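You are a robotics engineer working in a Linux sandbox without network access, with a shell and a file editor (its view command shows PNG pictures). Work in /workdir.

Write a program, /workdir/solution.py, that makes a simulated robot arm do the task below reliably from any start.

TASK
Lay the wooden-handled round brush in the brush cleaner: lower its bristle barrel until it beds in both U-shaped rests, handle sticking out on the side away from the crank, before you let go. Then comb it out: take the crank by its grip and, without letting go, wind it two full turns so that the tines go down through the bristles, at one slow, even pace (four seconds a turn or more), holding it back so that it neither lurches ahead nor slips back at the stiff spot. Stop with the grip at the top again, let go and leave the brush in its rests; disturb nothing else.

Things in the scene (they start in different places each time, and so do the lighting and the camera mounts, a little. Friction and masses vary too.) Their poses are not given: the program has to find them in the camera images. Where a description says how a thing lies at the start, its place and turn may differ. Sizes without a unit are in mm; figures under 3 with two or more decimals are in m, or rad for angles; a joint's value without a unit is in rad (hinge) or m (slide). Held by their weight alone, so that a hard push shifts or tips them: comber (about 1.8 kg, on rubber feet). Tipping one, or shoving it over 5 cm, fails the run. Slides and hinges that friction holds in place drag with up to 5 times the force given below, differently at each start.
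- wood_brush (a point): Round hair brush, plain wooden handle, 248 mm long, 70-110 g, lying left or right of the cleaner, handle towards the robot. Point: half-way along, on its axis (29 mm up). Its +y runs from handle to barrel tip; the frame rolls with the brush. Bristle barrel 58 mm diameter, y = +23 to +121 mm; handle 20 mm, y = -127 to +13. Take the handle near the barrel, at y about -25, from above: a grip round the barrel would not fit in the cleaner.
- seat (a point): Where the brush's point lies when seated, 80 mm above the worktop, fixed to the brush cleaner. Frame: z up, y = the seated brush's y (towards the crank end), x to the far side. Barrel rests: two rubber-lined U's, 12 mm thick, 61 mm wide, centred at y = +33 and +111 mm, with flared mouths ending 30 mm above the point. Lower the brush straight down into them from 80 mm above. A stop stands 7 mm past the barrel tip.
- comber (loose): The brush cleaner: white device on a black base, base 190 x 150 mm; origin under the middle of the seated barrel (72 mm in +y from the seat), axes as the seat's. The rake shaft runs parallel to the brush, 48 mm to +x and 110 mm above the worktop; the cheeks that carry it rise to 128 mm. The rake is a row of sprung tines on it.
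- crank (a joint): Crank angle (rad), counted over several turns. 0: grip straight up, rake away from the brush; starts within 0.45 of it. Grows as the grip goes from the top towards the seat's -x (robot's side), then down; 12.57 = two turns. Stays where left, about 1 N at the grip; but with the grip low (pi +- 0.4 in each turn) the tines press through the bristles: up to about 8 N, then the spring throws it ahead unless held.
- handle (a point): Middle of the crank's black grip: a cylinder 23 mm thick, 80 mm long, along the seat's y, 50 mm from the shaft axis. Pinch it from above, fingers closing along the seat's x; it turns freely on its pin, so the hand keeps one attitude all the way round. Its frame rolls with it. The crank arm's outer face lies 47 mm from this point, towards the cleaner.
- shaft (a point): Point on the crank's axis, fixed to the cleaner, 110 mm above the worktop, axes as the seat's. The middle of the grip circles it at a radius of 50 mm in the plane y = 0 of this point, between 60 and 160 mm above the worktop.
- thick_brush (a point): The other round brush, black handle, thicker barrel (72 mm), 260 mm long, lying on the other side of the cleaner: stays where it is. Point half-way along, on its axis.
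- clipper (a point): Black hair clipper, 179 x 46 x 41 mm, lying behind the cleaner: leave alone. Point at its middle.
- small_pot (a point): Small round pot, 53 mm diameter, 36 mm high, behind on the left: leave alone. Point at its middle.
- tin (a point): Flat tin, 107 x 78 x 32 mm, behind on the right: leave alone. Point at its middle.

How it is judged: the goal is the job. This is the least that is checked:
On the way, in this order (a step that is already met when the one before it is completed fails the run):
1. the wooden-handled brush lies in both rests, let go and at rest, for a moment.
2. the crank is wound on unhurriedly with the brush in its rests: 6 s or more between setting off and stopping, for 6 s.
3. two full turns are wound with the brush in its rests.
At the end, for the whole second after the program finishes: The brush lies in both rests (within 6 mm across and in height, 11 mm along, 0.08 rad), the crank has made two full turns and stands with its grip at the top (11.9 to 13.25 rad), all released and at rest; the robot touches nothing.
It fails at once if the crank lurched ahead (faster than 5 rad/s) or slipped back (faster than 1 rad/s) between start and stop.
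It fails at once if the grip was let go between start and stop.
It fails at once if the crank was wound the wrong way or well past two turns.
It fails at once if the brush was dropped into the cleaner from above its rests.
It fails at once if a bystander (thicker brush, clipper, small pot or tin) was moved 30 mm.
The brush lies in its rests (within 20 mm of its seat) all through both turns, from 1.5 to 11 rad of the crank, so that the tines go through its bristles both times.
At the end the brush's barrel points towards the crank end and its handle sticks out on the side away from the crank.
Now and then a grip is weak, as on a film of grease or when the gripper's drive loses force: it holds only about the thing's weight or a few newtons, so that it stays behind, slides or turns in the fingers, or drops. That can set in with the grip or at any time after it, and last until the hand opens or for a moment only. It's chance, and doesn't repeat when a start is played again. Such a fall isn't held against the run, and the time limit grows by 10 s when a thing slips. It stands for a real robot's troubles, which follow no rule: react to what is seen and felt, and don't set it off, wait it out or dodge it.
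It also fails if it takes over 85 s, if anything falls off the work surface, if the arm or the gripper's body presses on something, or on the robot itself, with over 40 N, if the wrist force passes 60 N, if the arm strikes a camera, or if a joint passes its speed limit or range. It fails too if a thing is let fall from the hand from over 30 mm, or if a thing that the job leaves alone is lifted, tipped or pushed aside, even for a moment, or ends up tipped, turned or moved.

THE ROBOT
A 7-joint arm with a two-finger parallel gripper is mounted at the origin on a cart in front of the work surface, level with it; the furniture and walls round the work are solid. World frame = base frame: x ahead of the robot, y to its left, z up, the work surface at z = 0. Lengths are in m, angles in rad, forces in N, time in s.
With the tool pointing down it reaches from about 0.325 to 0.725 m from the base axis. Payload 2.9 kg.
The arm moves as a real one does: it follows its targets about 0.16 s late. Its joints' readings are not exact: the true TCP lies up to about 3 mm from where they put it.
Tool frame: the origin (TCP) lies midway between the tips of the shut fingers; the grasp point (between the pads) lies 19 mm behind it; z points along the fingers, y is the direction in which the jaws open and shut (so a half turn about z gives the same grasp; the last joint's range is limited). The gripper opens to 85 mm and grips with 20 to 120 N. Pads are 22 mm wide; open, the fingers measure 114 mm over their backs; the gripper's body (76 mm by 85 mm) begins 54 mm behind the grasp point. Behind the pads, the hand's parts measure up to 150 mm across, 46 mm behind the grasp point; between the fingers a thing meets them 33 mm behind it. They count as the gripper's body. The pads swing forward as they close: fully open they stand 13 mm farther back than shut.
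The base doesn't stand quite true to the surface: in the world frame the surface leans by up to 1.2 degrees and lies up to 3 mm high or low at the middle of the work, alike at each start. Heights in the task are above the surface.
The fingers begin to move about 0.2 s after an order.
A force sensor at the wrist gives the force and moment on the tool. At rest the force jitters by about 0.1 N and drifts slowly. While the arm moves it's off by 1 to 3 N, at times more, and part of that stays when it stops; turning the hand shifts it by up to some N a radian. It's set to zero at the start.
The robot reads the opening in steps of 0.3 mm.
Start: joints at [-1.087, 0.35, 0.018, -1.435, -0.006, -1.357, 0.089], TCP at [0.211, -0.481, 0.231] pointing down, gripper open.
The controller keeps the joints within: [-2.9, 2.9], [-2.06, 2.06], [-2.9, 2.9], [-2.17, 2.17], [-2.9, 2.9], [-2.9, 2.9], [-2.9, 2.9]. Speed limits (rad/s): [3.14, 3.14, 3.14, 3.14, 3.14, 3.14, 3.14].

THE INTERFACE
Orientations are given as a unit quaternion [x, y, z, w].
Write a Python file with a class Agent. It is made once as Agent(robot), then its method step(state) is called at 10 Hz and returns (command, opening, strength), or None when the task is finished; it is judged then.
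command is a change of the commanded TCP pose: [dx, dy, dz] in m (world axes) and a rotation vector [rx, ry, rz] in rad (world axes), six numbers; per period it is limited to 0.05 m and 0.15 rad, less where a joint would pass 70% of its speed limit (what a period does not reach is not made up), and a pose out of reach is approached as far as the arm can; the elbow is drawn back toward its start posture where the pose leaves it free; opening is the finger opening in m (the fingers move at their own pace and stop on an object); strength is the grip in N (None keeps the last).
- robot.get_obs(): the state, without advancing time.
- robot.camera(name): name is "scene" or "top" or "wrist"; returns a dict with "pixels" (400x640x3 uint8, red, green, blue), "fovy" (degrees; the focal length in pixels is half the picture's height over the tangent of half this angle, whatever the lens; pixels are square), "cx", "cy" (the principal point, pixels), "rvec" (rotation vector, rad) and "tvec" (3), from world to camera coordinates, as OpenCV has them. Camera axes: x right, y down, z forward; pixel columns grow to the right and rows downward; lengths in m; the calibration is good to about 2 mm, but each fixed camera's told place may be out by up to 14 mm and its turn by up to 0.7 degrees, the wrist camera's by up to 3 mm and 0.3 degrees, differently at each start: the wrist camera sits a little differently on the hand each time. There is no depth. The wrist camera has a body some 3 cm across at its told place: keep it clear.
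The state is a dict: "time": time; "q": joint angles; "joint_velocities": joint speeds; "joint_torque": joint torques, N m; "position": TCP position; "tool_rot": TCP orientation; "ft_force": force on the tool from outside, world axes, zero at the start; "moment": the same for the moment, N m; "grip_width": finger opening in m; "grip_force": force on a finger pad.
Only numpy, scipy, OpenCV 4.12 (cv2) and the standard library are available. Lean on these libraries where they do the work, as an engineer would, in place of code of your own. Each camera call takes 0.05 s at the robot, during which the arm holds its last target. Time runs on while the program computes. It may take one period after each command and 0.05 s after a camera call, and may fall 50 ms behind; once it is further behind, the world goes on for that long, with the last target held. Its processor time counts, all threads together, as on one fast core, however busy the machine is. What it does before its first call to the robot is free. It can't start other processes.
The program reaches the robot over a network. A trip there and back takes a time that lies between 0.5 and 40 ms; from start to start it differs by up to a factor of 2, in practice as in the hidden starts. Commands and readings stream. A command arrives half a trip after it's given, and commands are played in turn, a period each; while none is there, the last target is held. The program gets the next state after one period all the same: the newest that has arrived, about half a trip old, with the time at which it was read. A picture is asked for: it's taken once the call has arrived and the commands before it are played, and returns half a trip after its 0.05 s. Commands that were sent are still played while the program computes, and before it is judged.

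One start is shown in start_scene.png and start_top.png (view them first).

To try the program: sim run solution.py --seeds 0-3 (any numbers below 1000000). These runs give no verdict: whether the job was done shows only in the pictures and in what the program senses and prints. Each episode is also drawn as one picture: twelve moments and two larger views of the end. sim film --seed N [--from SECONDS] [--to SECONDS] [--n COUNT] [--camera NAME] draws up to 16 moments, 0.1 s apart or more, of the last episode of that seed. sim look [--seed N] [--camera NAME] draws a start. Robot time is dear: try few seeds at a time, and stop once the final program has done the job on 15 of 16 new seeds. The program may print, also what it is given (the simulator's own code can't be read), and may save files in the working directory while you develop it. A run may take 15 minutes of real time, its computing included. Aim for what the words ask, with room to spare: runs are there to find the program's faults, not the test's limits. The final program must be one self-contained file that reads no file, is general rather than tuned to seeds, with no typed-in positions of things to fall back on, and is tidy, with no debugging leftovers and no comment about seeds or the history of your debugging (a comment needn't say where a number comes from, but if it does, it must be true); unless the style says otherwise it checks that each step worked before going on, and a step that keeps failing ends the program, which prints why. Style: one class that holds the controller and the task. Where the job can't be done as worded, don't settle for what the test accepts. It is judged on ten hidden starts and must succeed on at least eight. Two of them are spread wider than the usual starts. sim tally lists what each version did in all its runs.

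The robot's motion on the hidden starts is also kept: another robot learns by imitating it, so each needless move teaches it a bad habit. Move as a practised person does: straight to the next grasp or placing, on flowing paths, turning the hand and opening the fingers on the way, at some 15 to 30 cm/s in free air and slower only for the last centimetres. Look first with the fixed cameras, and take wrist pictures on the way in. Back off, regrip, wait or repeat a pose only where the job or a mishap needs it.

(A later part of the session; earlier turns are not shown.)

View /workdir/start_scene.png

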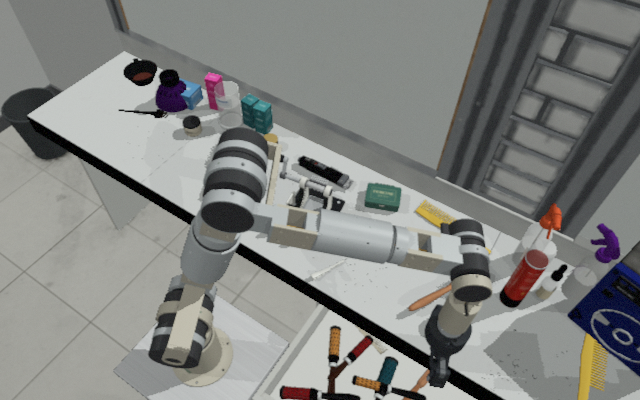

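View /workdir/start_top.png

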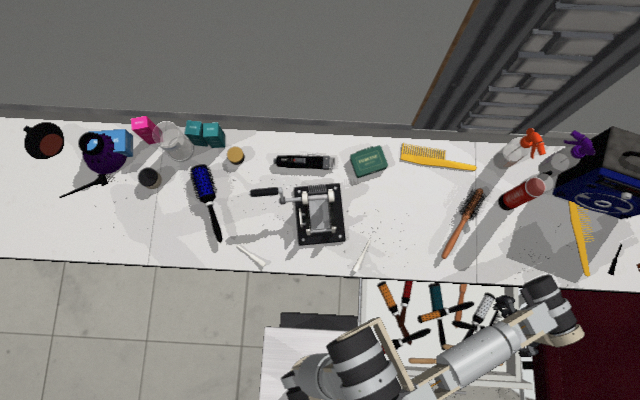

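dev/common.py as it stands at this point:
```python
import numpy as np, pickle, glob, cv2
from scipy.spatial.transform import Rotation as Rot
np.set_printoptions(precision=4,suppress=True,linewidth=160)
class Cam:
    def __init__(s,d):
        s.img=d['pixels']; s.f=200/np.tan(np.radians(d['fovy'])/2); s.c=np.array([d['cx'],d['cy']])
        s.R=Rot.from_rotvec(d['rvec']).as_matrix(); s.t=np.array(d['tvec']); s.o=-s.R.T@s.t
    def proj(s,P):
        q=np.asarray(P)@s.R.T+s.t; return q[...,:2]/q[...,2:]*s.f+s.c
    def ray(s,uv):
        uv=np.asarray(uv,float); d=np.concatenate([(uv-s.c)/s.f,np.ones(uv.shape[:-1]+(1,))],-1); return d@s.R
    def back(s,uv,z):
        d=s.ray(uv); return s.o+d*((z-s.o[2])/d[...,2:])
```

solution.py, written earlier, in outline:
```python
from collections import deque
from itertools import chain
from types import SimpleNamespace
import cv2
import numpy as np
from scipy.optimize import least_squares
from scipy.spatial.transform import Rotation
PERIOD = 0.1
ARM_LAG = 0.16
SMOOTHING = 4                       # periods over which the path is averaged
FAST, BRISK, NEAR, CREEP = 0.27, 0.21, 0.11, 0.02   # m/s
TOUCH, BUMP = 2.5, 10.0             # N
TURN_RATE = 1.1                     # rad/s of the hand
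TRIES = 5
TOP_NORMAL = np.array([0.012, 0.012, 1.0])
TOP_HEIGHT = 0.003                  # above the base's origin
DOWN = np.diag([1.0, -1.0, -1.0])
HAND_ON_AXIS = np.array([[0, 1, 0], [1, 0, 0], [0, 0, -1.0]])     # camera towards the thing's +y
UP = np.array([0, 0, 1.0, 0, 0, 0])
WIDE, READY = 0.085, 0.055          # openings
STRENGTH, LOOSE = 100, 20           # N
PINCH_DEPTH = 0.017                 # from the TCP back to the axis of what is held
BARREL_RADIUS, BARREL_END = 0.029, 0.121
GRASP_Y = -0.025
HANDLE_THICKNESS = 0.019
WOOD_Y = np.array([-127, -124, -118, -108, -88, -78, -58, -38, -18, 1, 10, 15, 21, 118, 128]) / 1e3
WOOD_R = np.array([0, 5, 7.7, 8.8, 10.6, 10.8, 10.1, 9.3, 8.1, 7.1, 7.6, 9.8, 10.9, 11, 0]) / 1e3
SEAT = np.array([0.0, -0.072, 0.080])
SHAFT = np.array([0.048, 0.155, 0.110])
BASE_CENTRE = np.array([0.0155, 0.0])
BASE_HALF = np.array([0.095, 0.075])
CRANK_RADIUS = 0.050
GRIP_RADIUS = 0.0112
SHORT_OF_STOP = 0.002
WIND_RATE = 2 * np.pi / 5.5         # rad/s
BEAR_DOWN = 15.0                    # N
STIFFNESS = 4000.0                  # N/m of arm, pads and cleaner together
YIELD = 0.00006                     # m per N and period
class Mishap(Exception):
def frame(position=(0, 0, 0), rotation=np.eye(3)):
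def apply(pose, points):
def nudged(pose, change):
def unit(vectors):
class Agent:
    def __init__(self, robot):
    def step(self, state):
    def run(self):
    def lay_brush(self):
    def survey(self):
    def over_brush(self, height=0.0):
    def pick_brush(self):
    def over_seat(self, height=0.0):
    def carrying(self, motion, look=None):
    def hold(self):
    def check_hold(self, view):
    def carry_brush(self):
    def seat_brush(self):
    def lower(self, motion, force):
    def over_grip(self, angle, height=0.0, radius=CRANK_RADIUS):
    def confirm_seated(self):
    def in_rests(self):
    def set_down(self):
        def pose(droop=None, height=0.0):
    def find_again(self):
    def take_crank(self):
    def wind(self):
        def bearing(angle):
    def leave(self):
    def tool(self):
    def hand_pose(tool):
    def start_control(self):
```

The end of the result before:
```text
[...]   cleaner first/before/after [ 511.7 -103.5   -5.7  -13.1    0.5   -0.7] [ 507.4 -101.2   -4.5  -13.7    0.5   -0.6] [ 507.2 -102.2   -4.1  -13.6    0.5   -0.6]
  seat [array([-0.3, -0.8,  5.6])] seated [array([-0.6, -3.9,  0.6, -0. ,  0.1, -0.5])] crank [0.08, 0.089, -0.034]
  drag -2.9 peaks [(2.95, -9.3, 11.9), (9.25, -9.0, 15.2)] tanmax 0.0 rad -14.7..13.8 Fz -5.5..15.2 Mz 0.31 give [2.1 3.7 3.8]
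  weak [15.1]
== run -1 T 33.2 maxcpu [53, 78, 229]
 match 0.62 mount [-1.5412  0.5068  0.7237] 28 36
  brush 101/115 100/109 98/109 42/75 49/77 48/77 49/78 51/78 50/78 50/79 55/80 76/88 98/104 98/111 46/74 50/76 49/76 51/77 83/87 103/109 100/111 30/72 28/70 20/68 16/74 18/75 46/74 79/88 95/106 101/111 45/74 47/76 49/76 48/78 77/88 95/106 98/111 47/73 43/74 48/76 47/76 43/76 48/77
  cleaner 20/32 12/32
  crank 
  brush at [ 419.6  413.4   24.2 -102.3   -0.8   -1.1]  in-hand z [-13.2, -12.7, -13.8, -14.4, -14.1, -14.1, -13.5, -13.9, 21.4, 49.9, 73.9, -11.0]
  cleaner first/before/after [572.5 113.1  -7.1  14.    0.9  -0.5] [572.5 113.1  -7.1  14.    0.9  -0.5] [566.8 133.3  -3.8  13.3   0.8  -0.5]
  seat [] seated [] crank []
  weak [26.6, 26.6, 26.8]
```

```bash
cd /workdir/dev; python3 show.py -1 n | head -40; python3 show.py -1 p 1 13; cp /tmp/z.png /tmp/z2.png; python3 show.py -4 n | head -24; python3 show.py -4 p 3 12; python3 show.py -4 l 5 7.5
```

View /tmp/z2.png

View /tmp/z.png

```text
0.0 cleaner match 0.62387186 [np.float64(0.5600000000000003), np.float64(0.13500000000000079), np.float64(0.20943951023931956)]
0.0 mount [-1.5412  0.5068  0.7237] 28 36
3.74 brush [ 417.6  415.5   20.9 -102.3   -0.8   -1.1] 101 115 [ 21.8 -77.  176.5  85.5   0.1 179.4]
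4.19 brush [ 418.2  414.2   22.2 -102.2   -0.8   -1.4] 100 109 [ 35.1   1.7 148.9  90.2  -0.1 179.3]
4.65 brush [ 419.6  413.4   24.2 -102.3   -0.8   -1.1] 98 109 [ 28.    3.2  72.5  90.2   0.1 179.9]
6.4 brush [ 420.7  413.6   70.7 -103.4   -0.8    7.5] 42 75 [  26.9   -0.3  -13.2   91.4   -0.3 -171.2]
7.16 brush [442.3 382.1 204.3 -89.8  -0.2   8.5] 49 77 [  27.    -0.5  -12.7   91.5   -0.3 -169.5]
7.71 brush [493.4 287.3 214.4 -60.1   0.2   6.2] 48 77 [  27.5   -0.4  -13.8   91.5   -0.3 -169.6]
8.26 brush [531.7 196.8 224.6 -28.    0.4   5.4] 49 78 [  27.8   -0.3  -14.4   91.6   -0.3 -168. ]
8.92 brush [531.3 200.1 223.4 -32.7   0.1   4.7] 51 78 [  27.6   -0.3  -14.1   91.6   -0.4 -168.5]
9.47 brush [487.6 300.9 219.3 -64.7  -0.1   5.9] 50 78 [  27.6   -0.3  -14.1   91.6   -0.4 -169.6]
10.32 brush [ 422.9  420.   179.3 -102.1    0.    10.7] 50 79 [  27.6   -0.3  -13.5   91.7   -0.4 -168.2]
10.68 brush [ 421.4  420.1  116.8 -102.9   -0.1   11.5] 55 80 [  27.9   -0.2  -13.9   91.8   -0.4 -167.4]
12.03 brush [ 419.   412.3   25.5 -101.8   -0.8   -1.2] 76 88 [  26.4   -3.7   21.4   89.4   -0.5 -179.9]
12.18 brush [ 419.   412.6   26.  -101.8   -0.8   -0.8] 98 104 [  24.8   -3.9   49.9   89.3   -0.3 -179.7]
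12.63 brush [ 417.8  413.2   24.2 -101.7   -0.8   -1. ] 98 111 [ 22.5   0.8  73.9  89.7   0.5 179.8]
14.39 brush [ 415.7  409.9   67.9 -103.1   -1.4    6.4] 46 74 [  23.9   -0.5  -11.    91.2   -0.2 -172.5]
15.14 brush [439.7 377.3 203.3 -90.4  -0.6   8.4] 50 76 [  24.2   -0.6  -10.9   91.3   -0.2 -169.9]
15.7 brush [452.5 358.4 177.3 -86.2  -0.5   8.4] 49 76 [  24.4   -0.6  -11.1   91.4   -0.2 -170. ]
16.15 brush [435.6 392.2 105.9 -96.2  -0.3   9.2] 51 77 [  24.5   -0.6  -10.7   91.5   -0.2 -169.6]
17.6 brush [ 422.6  413.4   26.5 -101.9   -0.8   -0.7] 83 87 [  27.6   -4.1   22.    89.4   -0.3 -179.3]
17.76 brush [ 422.   413.8   26.3 -101.9   -0.8   -0.4] 103 109 [  28.    -3.2   50.2   89.4   -0.1 -179.2]
18.21 brush [ 421.   414.4   25.1 -101.8   -0.8   -0.7] 100 111 [ 22.4   2.5  74.3  89.7   0.7 179.7]
19.97 brush [ 415.9  412.4   65.6 -102.9   -1.4    1.5] 30 72 [  21.3   -0.6   -7.6   91.    -0.  -177.7]
19.97 brush [ 414.8  412.5   66.1 -102.2   -1.5   -5.6] 28 70 [ 20.2  -0.5  -8.1  90.2   0.  175.3]
19.97 brush [ 410.1  413.5   63.3 -101.2   -1.1  -22.8] 20 68 [ 15.4  -0.6  -5.1  89.2  -0.4 158.1]
19.97 brush [ 411.2  413.5   61.3 -101.6   -1.   -44.4] 16 74 [ 16.5  -0.9  -3.2  89.6  -0.4 136.5]
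19.97 brush [ 396.8  415.9   64.3 -101.6   -0.7  -61. ] 18 75 [  1.9  -0.2  -6.   89.6  -0.7 119.9]
20.32 brush [ 419.9  414.1  106.3 -103.4   -0.8    6.6] 46 74 [  24.3   -0.4  -10.1   91.3   -0.1 -172.7]
21.68 brush [ 421.4  413.    25.6 -102.6   -0.8   -1.2] 79 88 [  26.6   -2.7   23.3   90.2   -0.3 -180. ]
21.82 brush [ 421.2  413.3   25.6 -102.6   -0.8   -0.7] 95 106 [  26.2   -2.4   52.    90.2   -0.1 -179.6]
22.27 brush [ 420.1  413.8   24.1 -102.5   -0.8   -0.9] 101 111 [ 23.4   3.3  75.   89.9   0.8 179.8]
24.03 brush [ 419.3  411.    69.9 -103.8   -1.4    6.3] 45 74 [  25.6   -0.2  -12.3   91.4   -0.1 -172.7]
24.78 brush [443.1 377.3 204.3 -90.4  -0.5   7.3] 47 76 [  24.7   -0.5  -10.1   91.5   -0.1 -171.2]
25.74 brush [ 424.3  418.2  180.3 -102.6   -0.2    8.5] 49 76 [  24.8   -0.4  -10.2   91.7   -0.1 -170.8]
26.09 brush [ 422.6  418.6  117.3 -103.4   -0.3    9.2] 48 78 [  25.1   -0.4  -10.2   91.7   -0.2 -170. ]
27.55 brush [ 421.2  414.7   24.8 -101.9   -0.8   -1.5] 77 88 [ 26.4  -5.1  22.8  89.5  -0.4 179.8]
27.7 brush [ 421.3  414.9   25.2 -101.9   -0.8   -1. ] 95 106 [  25.8   -5.    51.2   89.4   -0.2 -179.8]
28.15 brush [ 420.2  415.5   23.6 -101.9   -0.8   -1.1] 98 111 [ 23.3   2.6  74.5  89.7   0.7 179.8]
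29.91 brush [ 418.8  412.9   68.7 -103.5   -1.3    5.7] 47 73 [  24.8   -0.3  -11.8   91.4   -0.1 -173.1]
0.0 cleaner match 0.53251153 [np.float64(0.5900000000000003), np.float64(-0.04999999999999938), np.float64(-0.10471975511965978)]
0.0 mount [ 1.0082 -0.3544  1.072 ] 24 36
1.38 brush [ 468.4 -409.8   33.3  -82.    -0.6   -0.8] 97 100 [ 76.  -49.1 178.6  71.4   0.2 179.7]
1.83 brush [ 467.7 -409.7   34.2  -82.1   -0.6   -0.6] 104 111 [ 28.6 -16.2 151.3  88.7  -0.4 179.9]
2.28 brush [ 468.4 -410.4   36.8  -82.2   -0.6   -0. ] 105 109 [  28.7   -6.3   72.2   90.3   -0.6 -179.2]
4.04 brush [ 467.9 -408.8   86.2  -83.9   -0.4    2.3] 55 71 [  26.3    0.1  -15.9   91.4    0.1 -177.2]
4.59 brush [ 488.1 -365.8  170.3  -72.1   -0.6    1.2] 52 70 [  25.7    0.   -15.    91.4    0.1 -178.3]
5.15 brush [ 534.9 -248.8  181.7  -41.8   -0.     1. ] 53 71 [  25.9    0.   -15.1   91.4    0.1 -177.5]
5.8 brush [ 578.6 -117.8  187.8   -7.5    0.5   -0.6] 49 70 [  25.7    0.1  -14.9   91.4    0.1 -177.8]
5.8 cleaner [591.6 -42.3  -7.7  -4.2   0.7  -0.6] 37 44
6.15 brush [ 585.2 -114.6  163.5   -4.4    0.4   -1.8] 51 70 [  25.7    0.1  -15.2   91.3    0.1 -178.5]
6.15 cleaner [591.8 -25.3  -2.9  -4.7   0.7  -0.6] 25 52
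6.51 brush [ 586.6 -114.5  129.    -4.2    0.7   -1.1] 51 70 [  25.8    0.1  -15.1   91.3    0.1 -178.2]
6.51 cleaner [591.8 -25.7  -3.   -4.7   0.7  -0.6] 21 57
7.26 seat [-0.041   0.5821  7.1867]
7.96 brush [ 587.8 -111.8  162.8   -4.5    0.9   -0.5] 53 70 [  26.     0.2  -15.6   91.5    0.1 -178.1]
7.96 cleaner [592.  -24.7  -3.   -4.8   0.7  -0.7] 20 51
8.31 brush [ 590.9 -112.6  162.7   -4.2    0.    -0.3] 52 70 [  25.8    0.2  -15.3   91.5    0.1 -177.9]
8.31 cleaner [592.1 -25.3  -3.   -5.    0.7  -0.7] 28 51
9.07 brush [ 587.6 -113.7  188.5   -4.2    0.9   -0.3] 53 70 [  25.9    0.2  -15.4   91.5    0.1 -177.7]
9.07 cleaner [592.2 -42.3  -8.5  -4.4   0.6  -0.6] 34 41
9.42 brush [ 589.1 -114.2  161.    -4.2    0.4   -0.8] 53 70 [  25.9    0.2  -15.3   91.5    0.1 -177.9]
9.42 cleaner [591.9 -25.4  -3.   -4.5   0.7  -0.6] 25 49
9.77 brush [ 588.2 -114.5  127.3   -4.3    0.6   -1. ] 53 70 [  26.     0.1  -15.4   91.5    0.1 -178.2]
5.05 [ 551. -200.  173.] [ 506.7 -290.7  165.5] [ 1.1  1.  -3. ] [-0.1 -0.8 -1.6] [-0.02  0.04 -0.  ] w16.9 f97 cpu0
5.15 [ 562. -179.  175.] [ 517.9 -268.8  167.3] [ 1.1  1.1 -3. ] [-0.2 -0.3 -0.8] [-0.03  0.05  0.01] w16.9 f97 cpu18
5.30 [ 572. -157.  177.] [ 532.8 -238.3  169.5] [ 1.1  1.2 -3. ] [ 0.2 -0.2 -1.5] [-0.02  0.02 -0.02] w16.9 f97 cpu0
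5.40 [ 583. -136.  179.] [ 540.3 -220.2  170.2] [ 1.1  1.1 -3. ] [-0.2  0.2 -0.7] [-0.03  0.01  0.01] w16.9 f97 cpu0
5.50 [ 583. -136.  169.] [ 547.2 -203.8  171.7] [ 1.2  1.1 -3. ] [-1.3 -2.1 -2. ] [-0.16  0.07  0.  ] w16.9 f97 cpu1
5.60 [ 583. -136.  159.] [ 558.2 -182.8  175.8] [ 1.3  1.2 -3. ] [-0.3  0.1 -0.6] [-0.01  0.01  0.01] w16.9 f98 cpu0
5.70 [ 583. -137.  149.] [ 568.1 -162.5  176.7] [ 1.3  1.2 -3. ] [-0.8  0.9  0. ] [-0.01  0.01  0.  ] w16.9 f98 cpu0
5.80 [ 584. -138.  137.] [ 575.7 -144.   174.3] [ 1.4  1.1 -3.1] [-0.4  0.4 -1. ] [0.05 0.   0.01] w16.9 f98 cpu52
5.95 [ 585. -140.  126.] [ 582.6 -134.6  167.7] [ 1.4  1.  -3.2] [-0.3  0.3 -0.9] [0.02 0.04 0.01] w16.9 f97 cpu0
6.05 [ 586. -141.  115.] [ 584.3 -137.4  160.8] [ 1.3  1.1 -3.2] [-0.9 -0.8  0. ] [-0.06  0.04  0.01] w16.9 f97 cpu0
6.15 [ 586. -141.  104.] [ 583.6 -141.1  149.8] [ 1.3  1.2 -3.2] [-0.7 -0.4 -1. ] [ 0.01  0.02 -0.  ] w16.9 f97 cpu60
6.31 [ 586. -141.   94.] [ 583.3 -143.4  135. ] [ 1.4  1.3 -3.3] [-0.8  0.1 -0.7] [-0.  0.  0.] w16.9 f97 cpu0
6.41 [ 586. -141.   84.] [ 584.4 -141.7  125.8] [ 1.4  1.4 -3.3] [ 0.2  0.3 -1.1] [-0.01  0.01 -0.01] w16.9 f97 cpu0
6.51 [ 586. -141.   78.] [ 585.1 -141.   115.3] [ 1.4  1.4 -3.2] [-0.6 -0.5 -0.8] [-0.03  0.01  0.01] w16.9 f97 cpu55
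6.66 [ 586. -141.   72.] [ 585.6 -140.4  102. ] [ 1.4  1.4 -3.3] [-0.4  0.4 -1. ] [-0.03  0.    0.01] w16.9 f97 cpu0
6.76 [ 586. -142.   66.] [ 585.8 -140.1   94.3] [ 1.4  1.4 -3.2] [ 0.   0.2 -0.9] [-0.04 -0.    0.01] w16.9 f97 cpu0
6.86 [ 586. -142.   64.] [ 585.7 -140.1   86.2] [ 1.4  1.3 -3.2] [-0.6  0.1 -1.5] [-0.03  0.02  0.02] w16.9 f97 cpu0
6.96 [ 586. -142.   62.] [ 585.2 -140.1   79. ] [ 1.4  1.3 -3.2] [-0.6  0.  -1.2] [-0.03  0.02 -0.  ] w16.9 f98 cpu0
7.06 [ 586. -142.   60.] [ 585.3 -140.2   73.2] [ 1.5  1.2 -3.2] [-0.2 -0.5 -1. ] [-0.04  0.01  0.01] w16.9 f98 cpu0
7.16 [ 586. -142.   58.] [ 585.5 -140.6   68.8] [ 1.5  1.2 -3.2] [-0.6 -1.1  0.9] [0.13 0.01 0.  ] w16.9 f98 cpu0
7.26 [ 586. -142.   96.] [ 585.6 -141.1   66.3] [ 1.5  1.2 -3.3] [-2.3 -1.   8.2] [0.31 0.24 0.08] w16.9 f98 cpu0
7.36 [ 586. -142.  125.] [ 585.2 -141.3   65.4] [ 1.5  1.2 -3.3] [-2.8 -1.3  7.4] [0.31 0.3  0.06] w16.9 f98 cpu0
7.46 [ 586. -142.  154.] [ 583.4 -140.5   65.7] [ 1.5  1.2 -3.2] [-1.1 -2.1  1.4] [ 0.05 -0.1  -0.1 ] w16.9 f98 cpu0
```

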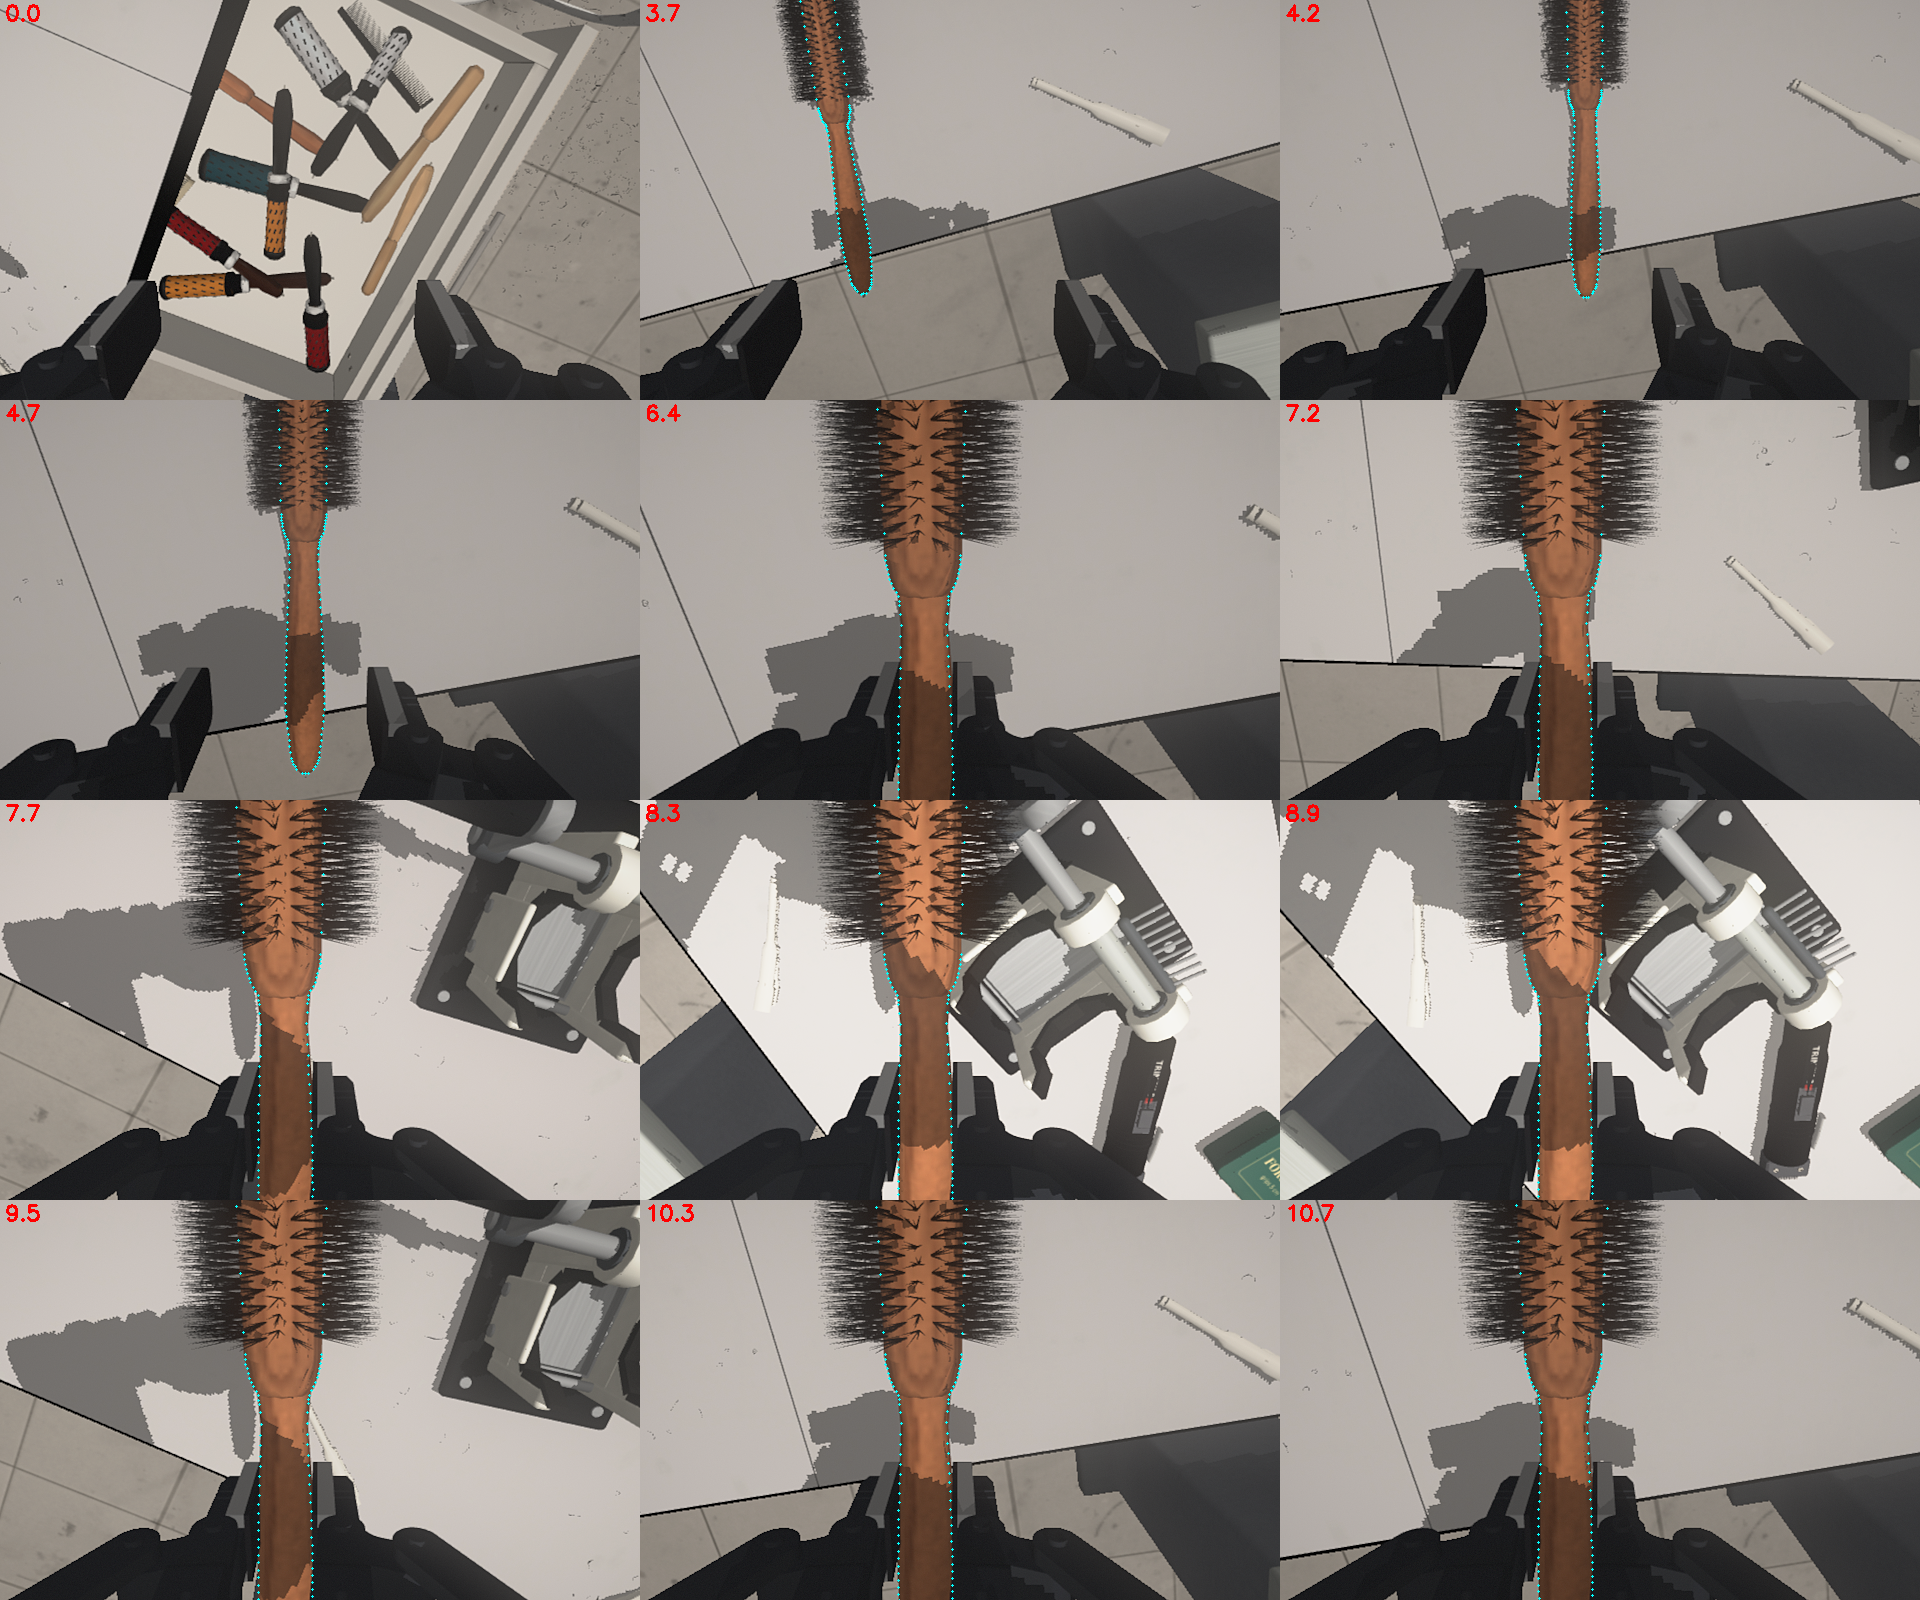

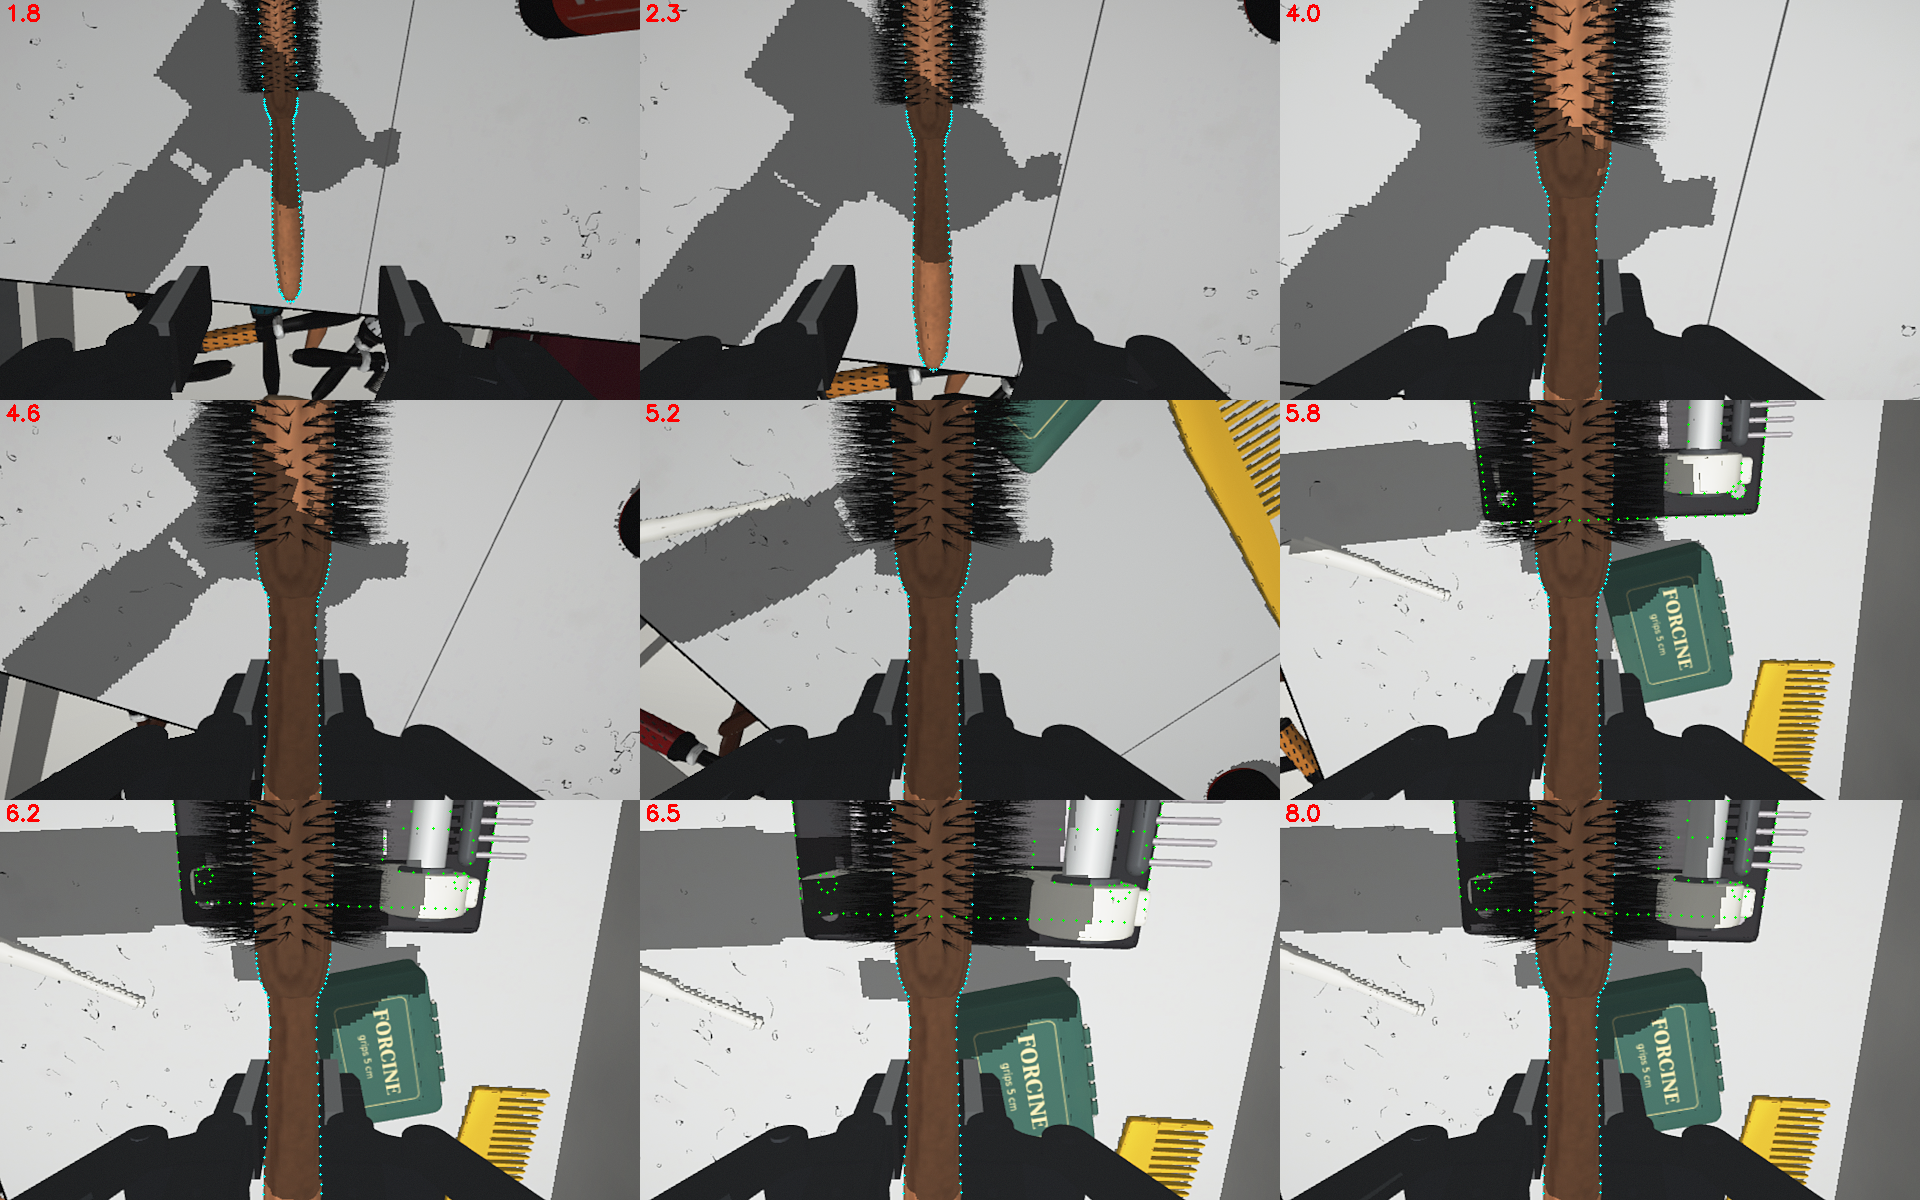

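```bash
cd /workdir/dev; cat > off3.py <<'E'
from common import *
fs=sorted(glob.glob('data/run_*'))
out=[];o2=[]
for k in (1,2,3,4,5):
    log,shots,notes=pickle.load(open(fs[k],'rb'))
    im=shots[6][2]['pixels']; out.append(cv2.resize(im[:,190:390,::-1],None,fx=2,fy=2,interpolation=cv2.INTER_NEAREST))
    if k==5:
        for row in (170,230,350): print(row); print(im[row,238:268].T if row==170 else im[row,252:272].T); print(im[row,300:328].T)
    w=shots[1][2]['pixels']; o2.append(cv2.resize(np.hstack([w[265:345,125:190,::-1],w[265:345,400:465,::-1]]),None,fx=3,fy=3,interpolation=cv2.INTER_NEAREST))
    o2[-1]=np.pad(o2[-1],((0,0),(0,10),(0,0)))
cv2.imwrite('/tmp/z.png',np.vstack([np.hstack(out),np.hstack(o2)]))
E
python3 off3.py
```

View /tmp/z.png

```text
170
[[108 154 185 182 183 186 153 110 112  98  92  95  91  97 108 115 114 119 127 131 136 144 147 149 148 146 144 141 142 143]
 [104 148 179 175 176 180 147 106 109  85  61  65  62  65  73  78  76  80  85  87  89  96  97  98  97  94  93  91  92  92]
 [101 143 173 170 171 174 143 103 105  77  45  49  48  51  55  58  57  60  62  62  64  69  68  69  68  67  66  65  67  64]]
[[162 162 159 155 150 145 140 139 150 158 145 111  90 101 113 115 110  99 151 194 198 195 195 196 195 195 196 196]
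 [106 107 105 102 100  98  94  93 100 104  98  79  66  73  79  80  76  65 135 186 190 187 187 187 187 187 188 188]
 [ 75  75  74  73  71  71  69  69  74  74  72  62  56  59  62  63  60  48 127 178 183 181 180 181 180 180 181 181]]
230
[[114 114 113 114 113 114 116 112  91  74  85  99 108 113 124 135 143 148 150 145]
 [110 111 109 111 110 110 113 107  77  48  57  66  72  75  81  87  92  95  94  91]
 [107 107 107 106 105 106 108 103  70  32  43  48  50  52  57  61  63  64  66  63]]
[[168 161 117 117 143 132 119  97 162 206 197 196 197 196 196 198 196 196 197 194 197 197 197 196 196 196 197 197]
 [109 104  79  79  95  86  78  59 153 200 190 189 189 189 189 190 188 189 189 188 189 189 189 189 188 189 189 189]
 [ 77  73  57  57  68  63  57  41 148 194 184 181 183 183 181 183 182 182 182 182 183 183 183 183 183 183 184 183]]
350
[[25 26 20 20 24 22 17 68 90 89 87 87 87 81 79 81 80 79 76 76]
 [25 21 19 21 25 22 15 47 59 59 58 57 56 52 49 52 51 49 48 48]
 [26 26 22 21 26 23 23 33 40 42 41 41 40 36 32 37 36 36 36 34]]
[[92 91 91 89 88 89 88 87 86 81 83 66 29 30 29 30 27 25 29 24 28 25 24 27 27 25 26 25]
 [60 59 59 58 58 57 58 57 58 52 55 45 27 31 29 28 27 27 28 25 27 27 25 26 24 27 25 26]
 [41 42 40 40 39 41 41 39 40 37 38 33 28 34 31 30 29 27 30 24 28 27 30 29 26 27 28 26]]
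```

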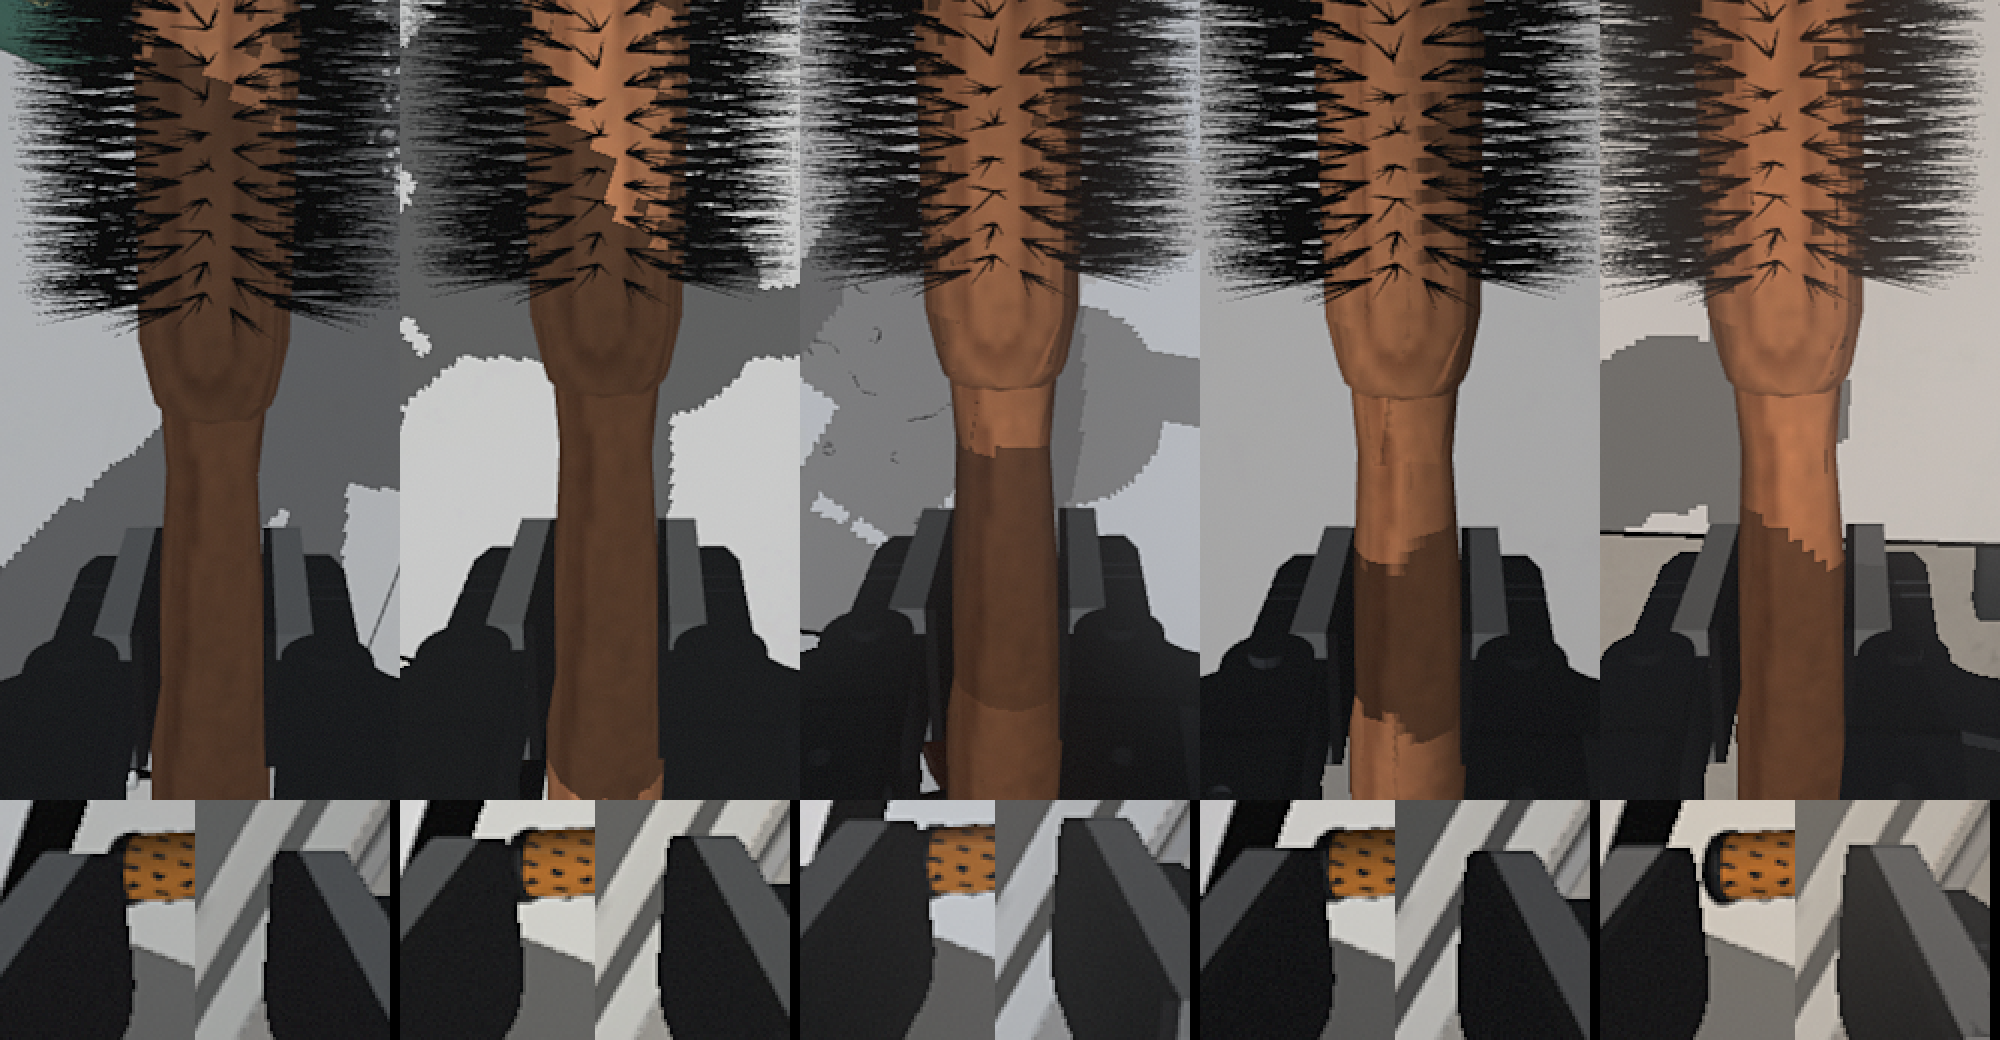

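```bash
cd /workdir/dev; cat > rp.py <<'E'
import sys; sys.path.insert(0,'/workdir')
from common import *
import solution as S
fs=sorted(glob.glob('data/run_*'))
fmt=lambda v:(np.r_[v[:3,3]*1000,Rot.from_matrix(v[:3,:3]).as_euler('ZYX',degrees=True)].round(1) if getattr(v,'shape',0)==(4,4) else v)
class Replay:
    def __init__(s,k,quiet=False):
        s.log,s.shots,s.notes=pickle.load(open(fs[k],'rb')); s.a=S.Agent(s); s.last={}
        def note(tag,*x,**kw):
            s.last[tag]=x
            if not s.quiet: print('  ',tag,*map(fmt,x))
        s.a.note=note; s.quiet=True
        s.a.state=s.shots[0][3]; s.q=[s.shots[0][2],s.shots[1][2]]; s.a.survey(); s.quiet=quiet
    def camera(s,n): return s.q.pop(0)
    def pic(s,i): s.a.state=s.shots[i][3]; s.q=[s.shots[i][2]]; return s.a.wrist_picture()
    def tag(s,t): return [n for n in s.notes if n[1]==t]
E
cat > off4.py <<'E'
from rp import *
out=[]
for k in (1,3,4):
    r=Replay(k); a=r.a; i=r.tag('seated')[0][3]; cl=[n for n in r.tag('cleaner') if n[3]==i][0][2][0]
    v=r.pic(i); kk=6; X,Y=np.meshgrid(np.arange(-35,35,1/kk),np.arange(-150,150,1/kk),indexing='ij')
    im=a.sample(v.rgb,a.project(v,S.apply(cl,np.dstack([X/1000,Y/1000-.072,0*X+.08]))))
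    eye=S.apply(np.linalg.inv(cl),v.eye); print('eye',eye)
    m=(im[...,0]-im[...,2])/(im.sum(2)+15)>0.12; c=np.hypot(eye[0],eye[2]-.08)/(eye[2]-.08)
    print([(y,round(m[:,(y+150)*kk].sum()/kk/2/c,1)) for y in list(range(-140,-116,2))+list(range(-110,30,5))+[40,60,80,100,115]])
    im=im[:,:,::-1].astype(np.uint8).copy()
    for y in range(-150,150,10): cv2.line(im,((y+150)*kk,0),((y+150)*kk,12),(0,0,255)); cv2.putText(im,str(y),((y+150)*kk,24),0,.4,(0,0,255))
    out.append(im)
cv2.imwrite('/tmp/z.png',np.vstack(out))
E
python3 off4.py | sed 's/np.float64//g'
```

View /tmp/z.png

```text
eye [0.016  0.0227 0.341 ]
[(-140, (0.0)), (-138, (0.0)), (-136, (0.0)), (-134, (0.0)), (-132, (0.3)), (-130, (3.8)), (-128, (5.3)), (-126, (6.4)), (-124, (7.4)), (-122, (7.9)), (-120, (8.2)), (-118, (8.4)), (-110, (9.1)), (-105, (9.6)), (-100, (10.0)), (-95, (10.5)), (-90, (10.8)), (-85, (11.0)), (-80, (10.7)), (-75, (10.6)), (-70, (10.5)), (-65, (10.4)), (-60, (10.1)), (-55, (10.1)), (-50, (9.8)), (-45, (9.5)), (-40, (9.1)), (-35, (8.8)), (-30, (8.6)), (-25, (8.4)), (-20, (8.0)), (-15, (7.7)), (-10, (7.3)), (-5, (7.2)), (0, (7.2)), (5, (7.6)), (10, (9.2)), (15, (10.3)), (20, (11.3)), (25, (10.1)), (40, (11.1)), (60, (11.4)), (80, (10.7)), (100, (11.0)), (115, (11.5))]
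eye [0.0182 0.027  0.3362]
[(-140, (0.0)), (-138, (0.0)), (-136, (0.0)), (-134, (0.0)), (-132, (3.1)), (-130, (4.8)), (-128, (5.9)), (-126, (7.0)), (-124, (7.7)), (-122, (8.0)), (-120, (8.2)), (-118, (8.4)), (-110, (9.1)), (-105, (9.6)), (-100, (10.1)), (-95, (10.3)), (-90, (10.7)), (-85, (10.7)), (-80, (10.5)), (-75, (10.4)), (-70, (10.2)), (-65, (10.1)), (-60, (10.1)), (-55, (9.7)), (-50, (9.7)), (-45, (9.3)), (-40, (9.1)), (-35, (8.7)), (-30, (8.1)), (-25, (8.1)), (-20, (7.5)), (-15, (7.3)), (-10, (7.1)), (-5, (6.8)), (0, (7.1)), (5, (7.4)), (10, (9.1)), (15, (10.2)), (20, (8.5)), (25, (9.2)), (40, (9.9)), (60, (11.5)), (80, (11.4)), (100, (11.3)), (115, (0.0))]
eye [0.0159 0.0282 0.3352]
[(-140, (0.0)), (-138, (0.0)), (-136, (0.0)), (-134, (0.0)), (-132, (1.6)), (-130, (4.1)), (-128, (5.6)), (-126, (6.7)), (-124, (7.6)), (-122, (8.1)), (-120, (8.4)), (-118, (8.6)), (-110, (9.2)), (-105, (9.6)), (-100, (10.0)), (-95, (10.5)), (-90, (11.0)), (-85, (11.0)), (-80, (10.7)), (-75, (10.6)), (-70, (10.5)), (-65, (10.4)), (-60, (10.4)), (-55, (10.1)), (-50, (9.7)), (-45, (9.5)), (-40, (9.2)), (-35, (9.0)), (-30, (8.6)), (-25, (8.3)), (-20, (8.0)), (-15, (7.7)), (-10, (7.3)), (-5, (7.1)), (0, (7.2)), (5, (7.6)), (10, (9.0)), (15, (10.2)), (20, (11.6)), (25, (11.6)), (40, (11.4)), (60, (11.1)), (80, (11.5)), (100, (11.3)), (115, (11.7))]
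```

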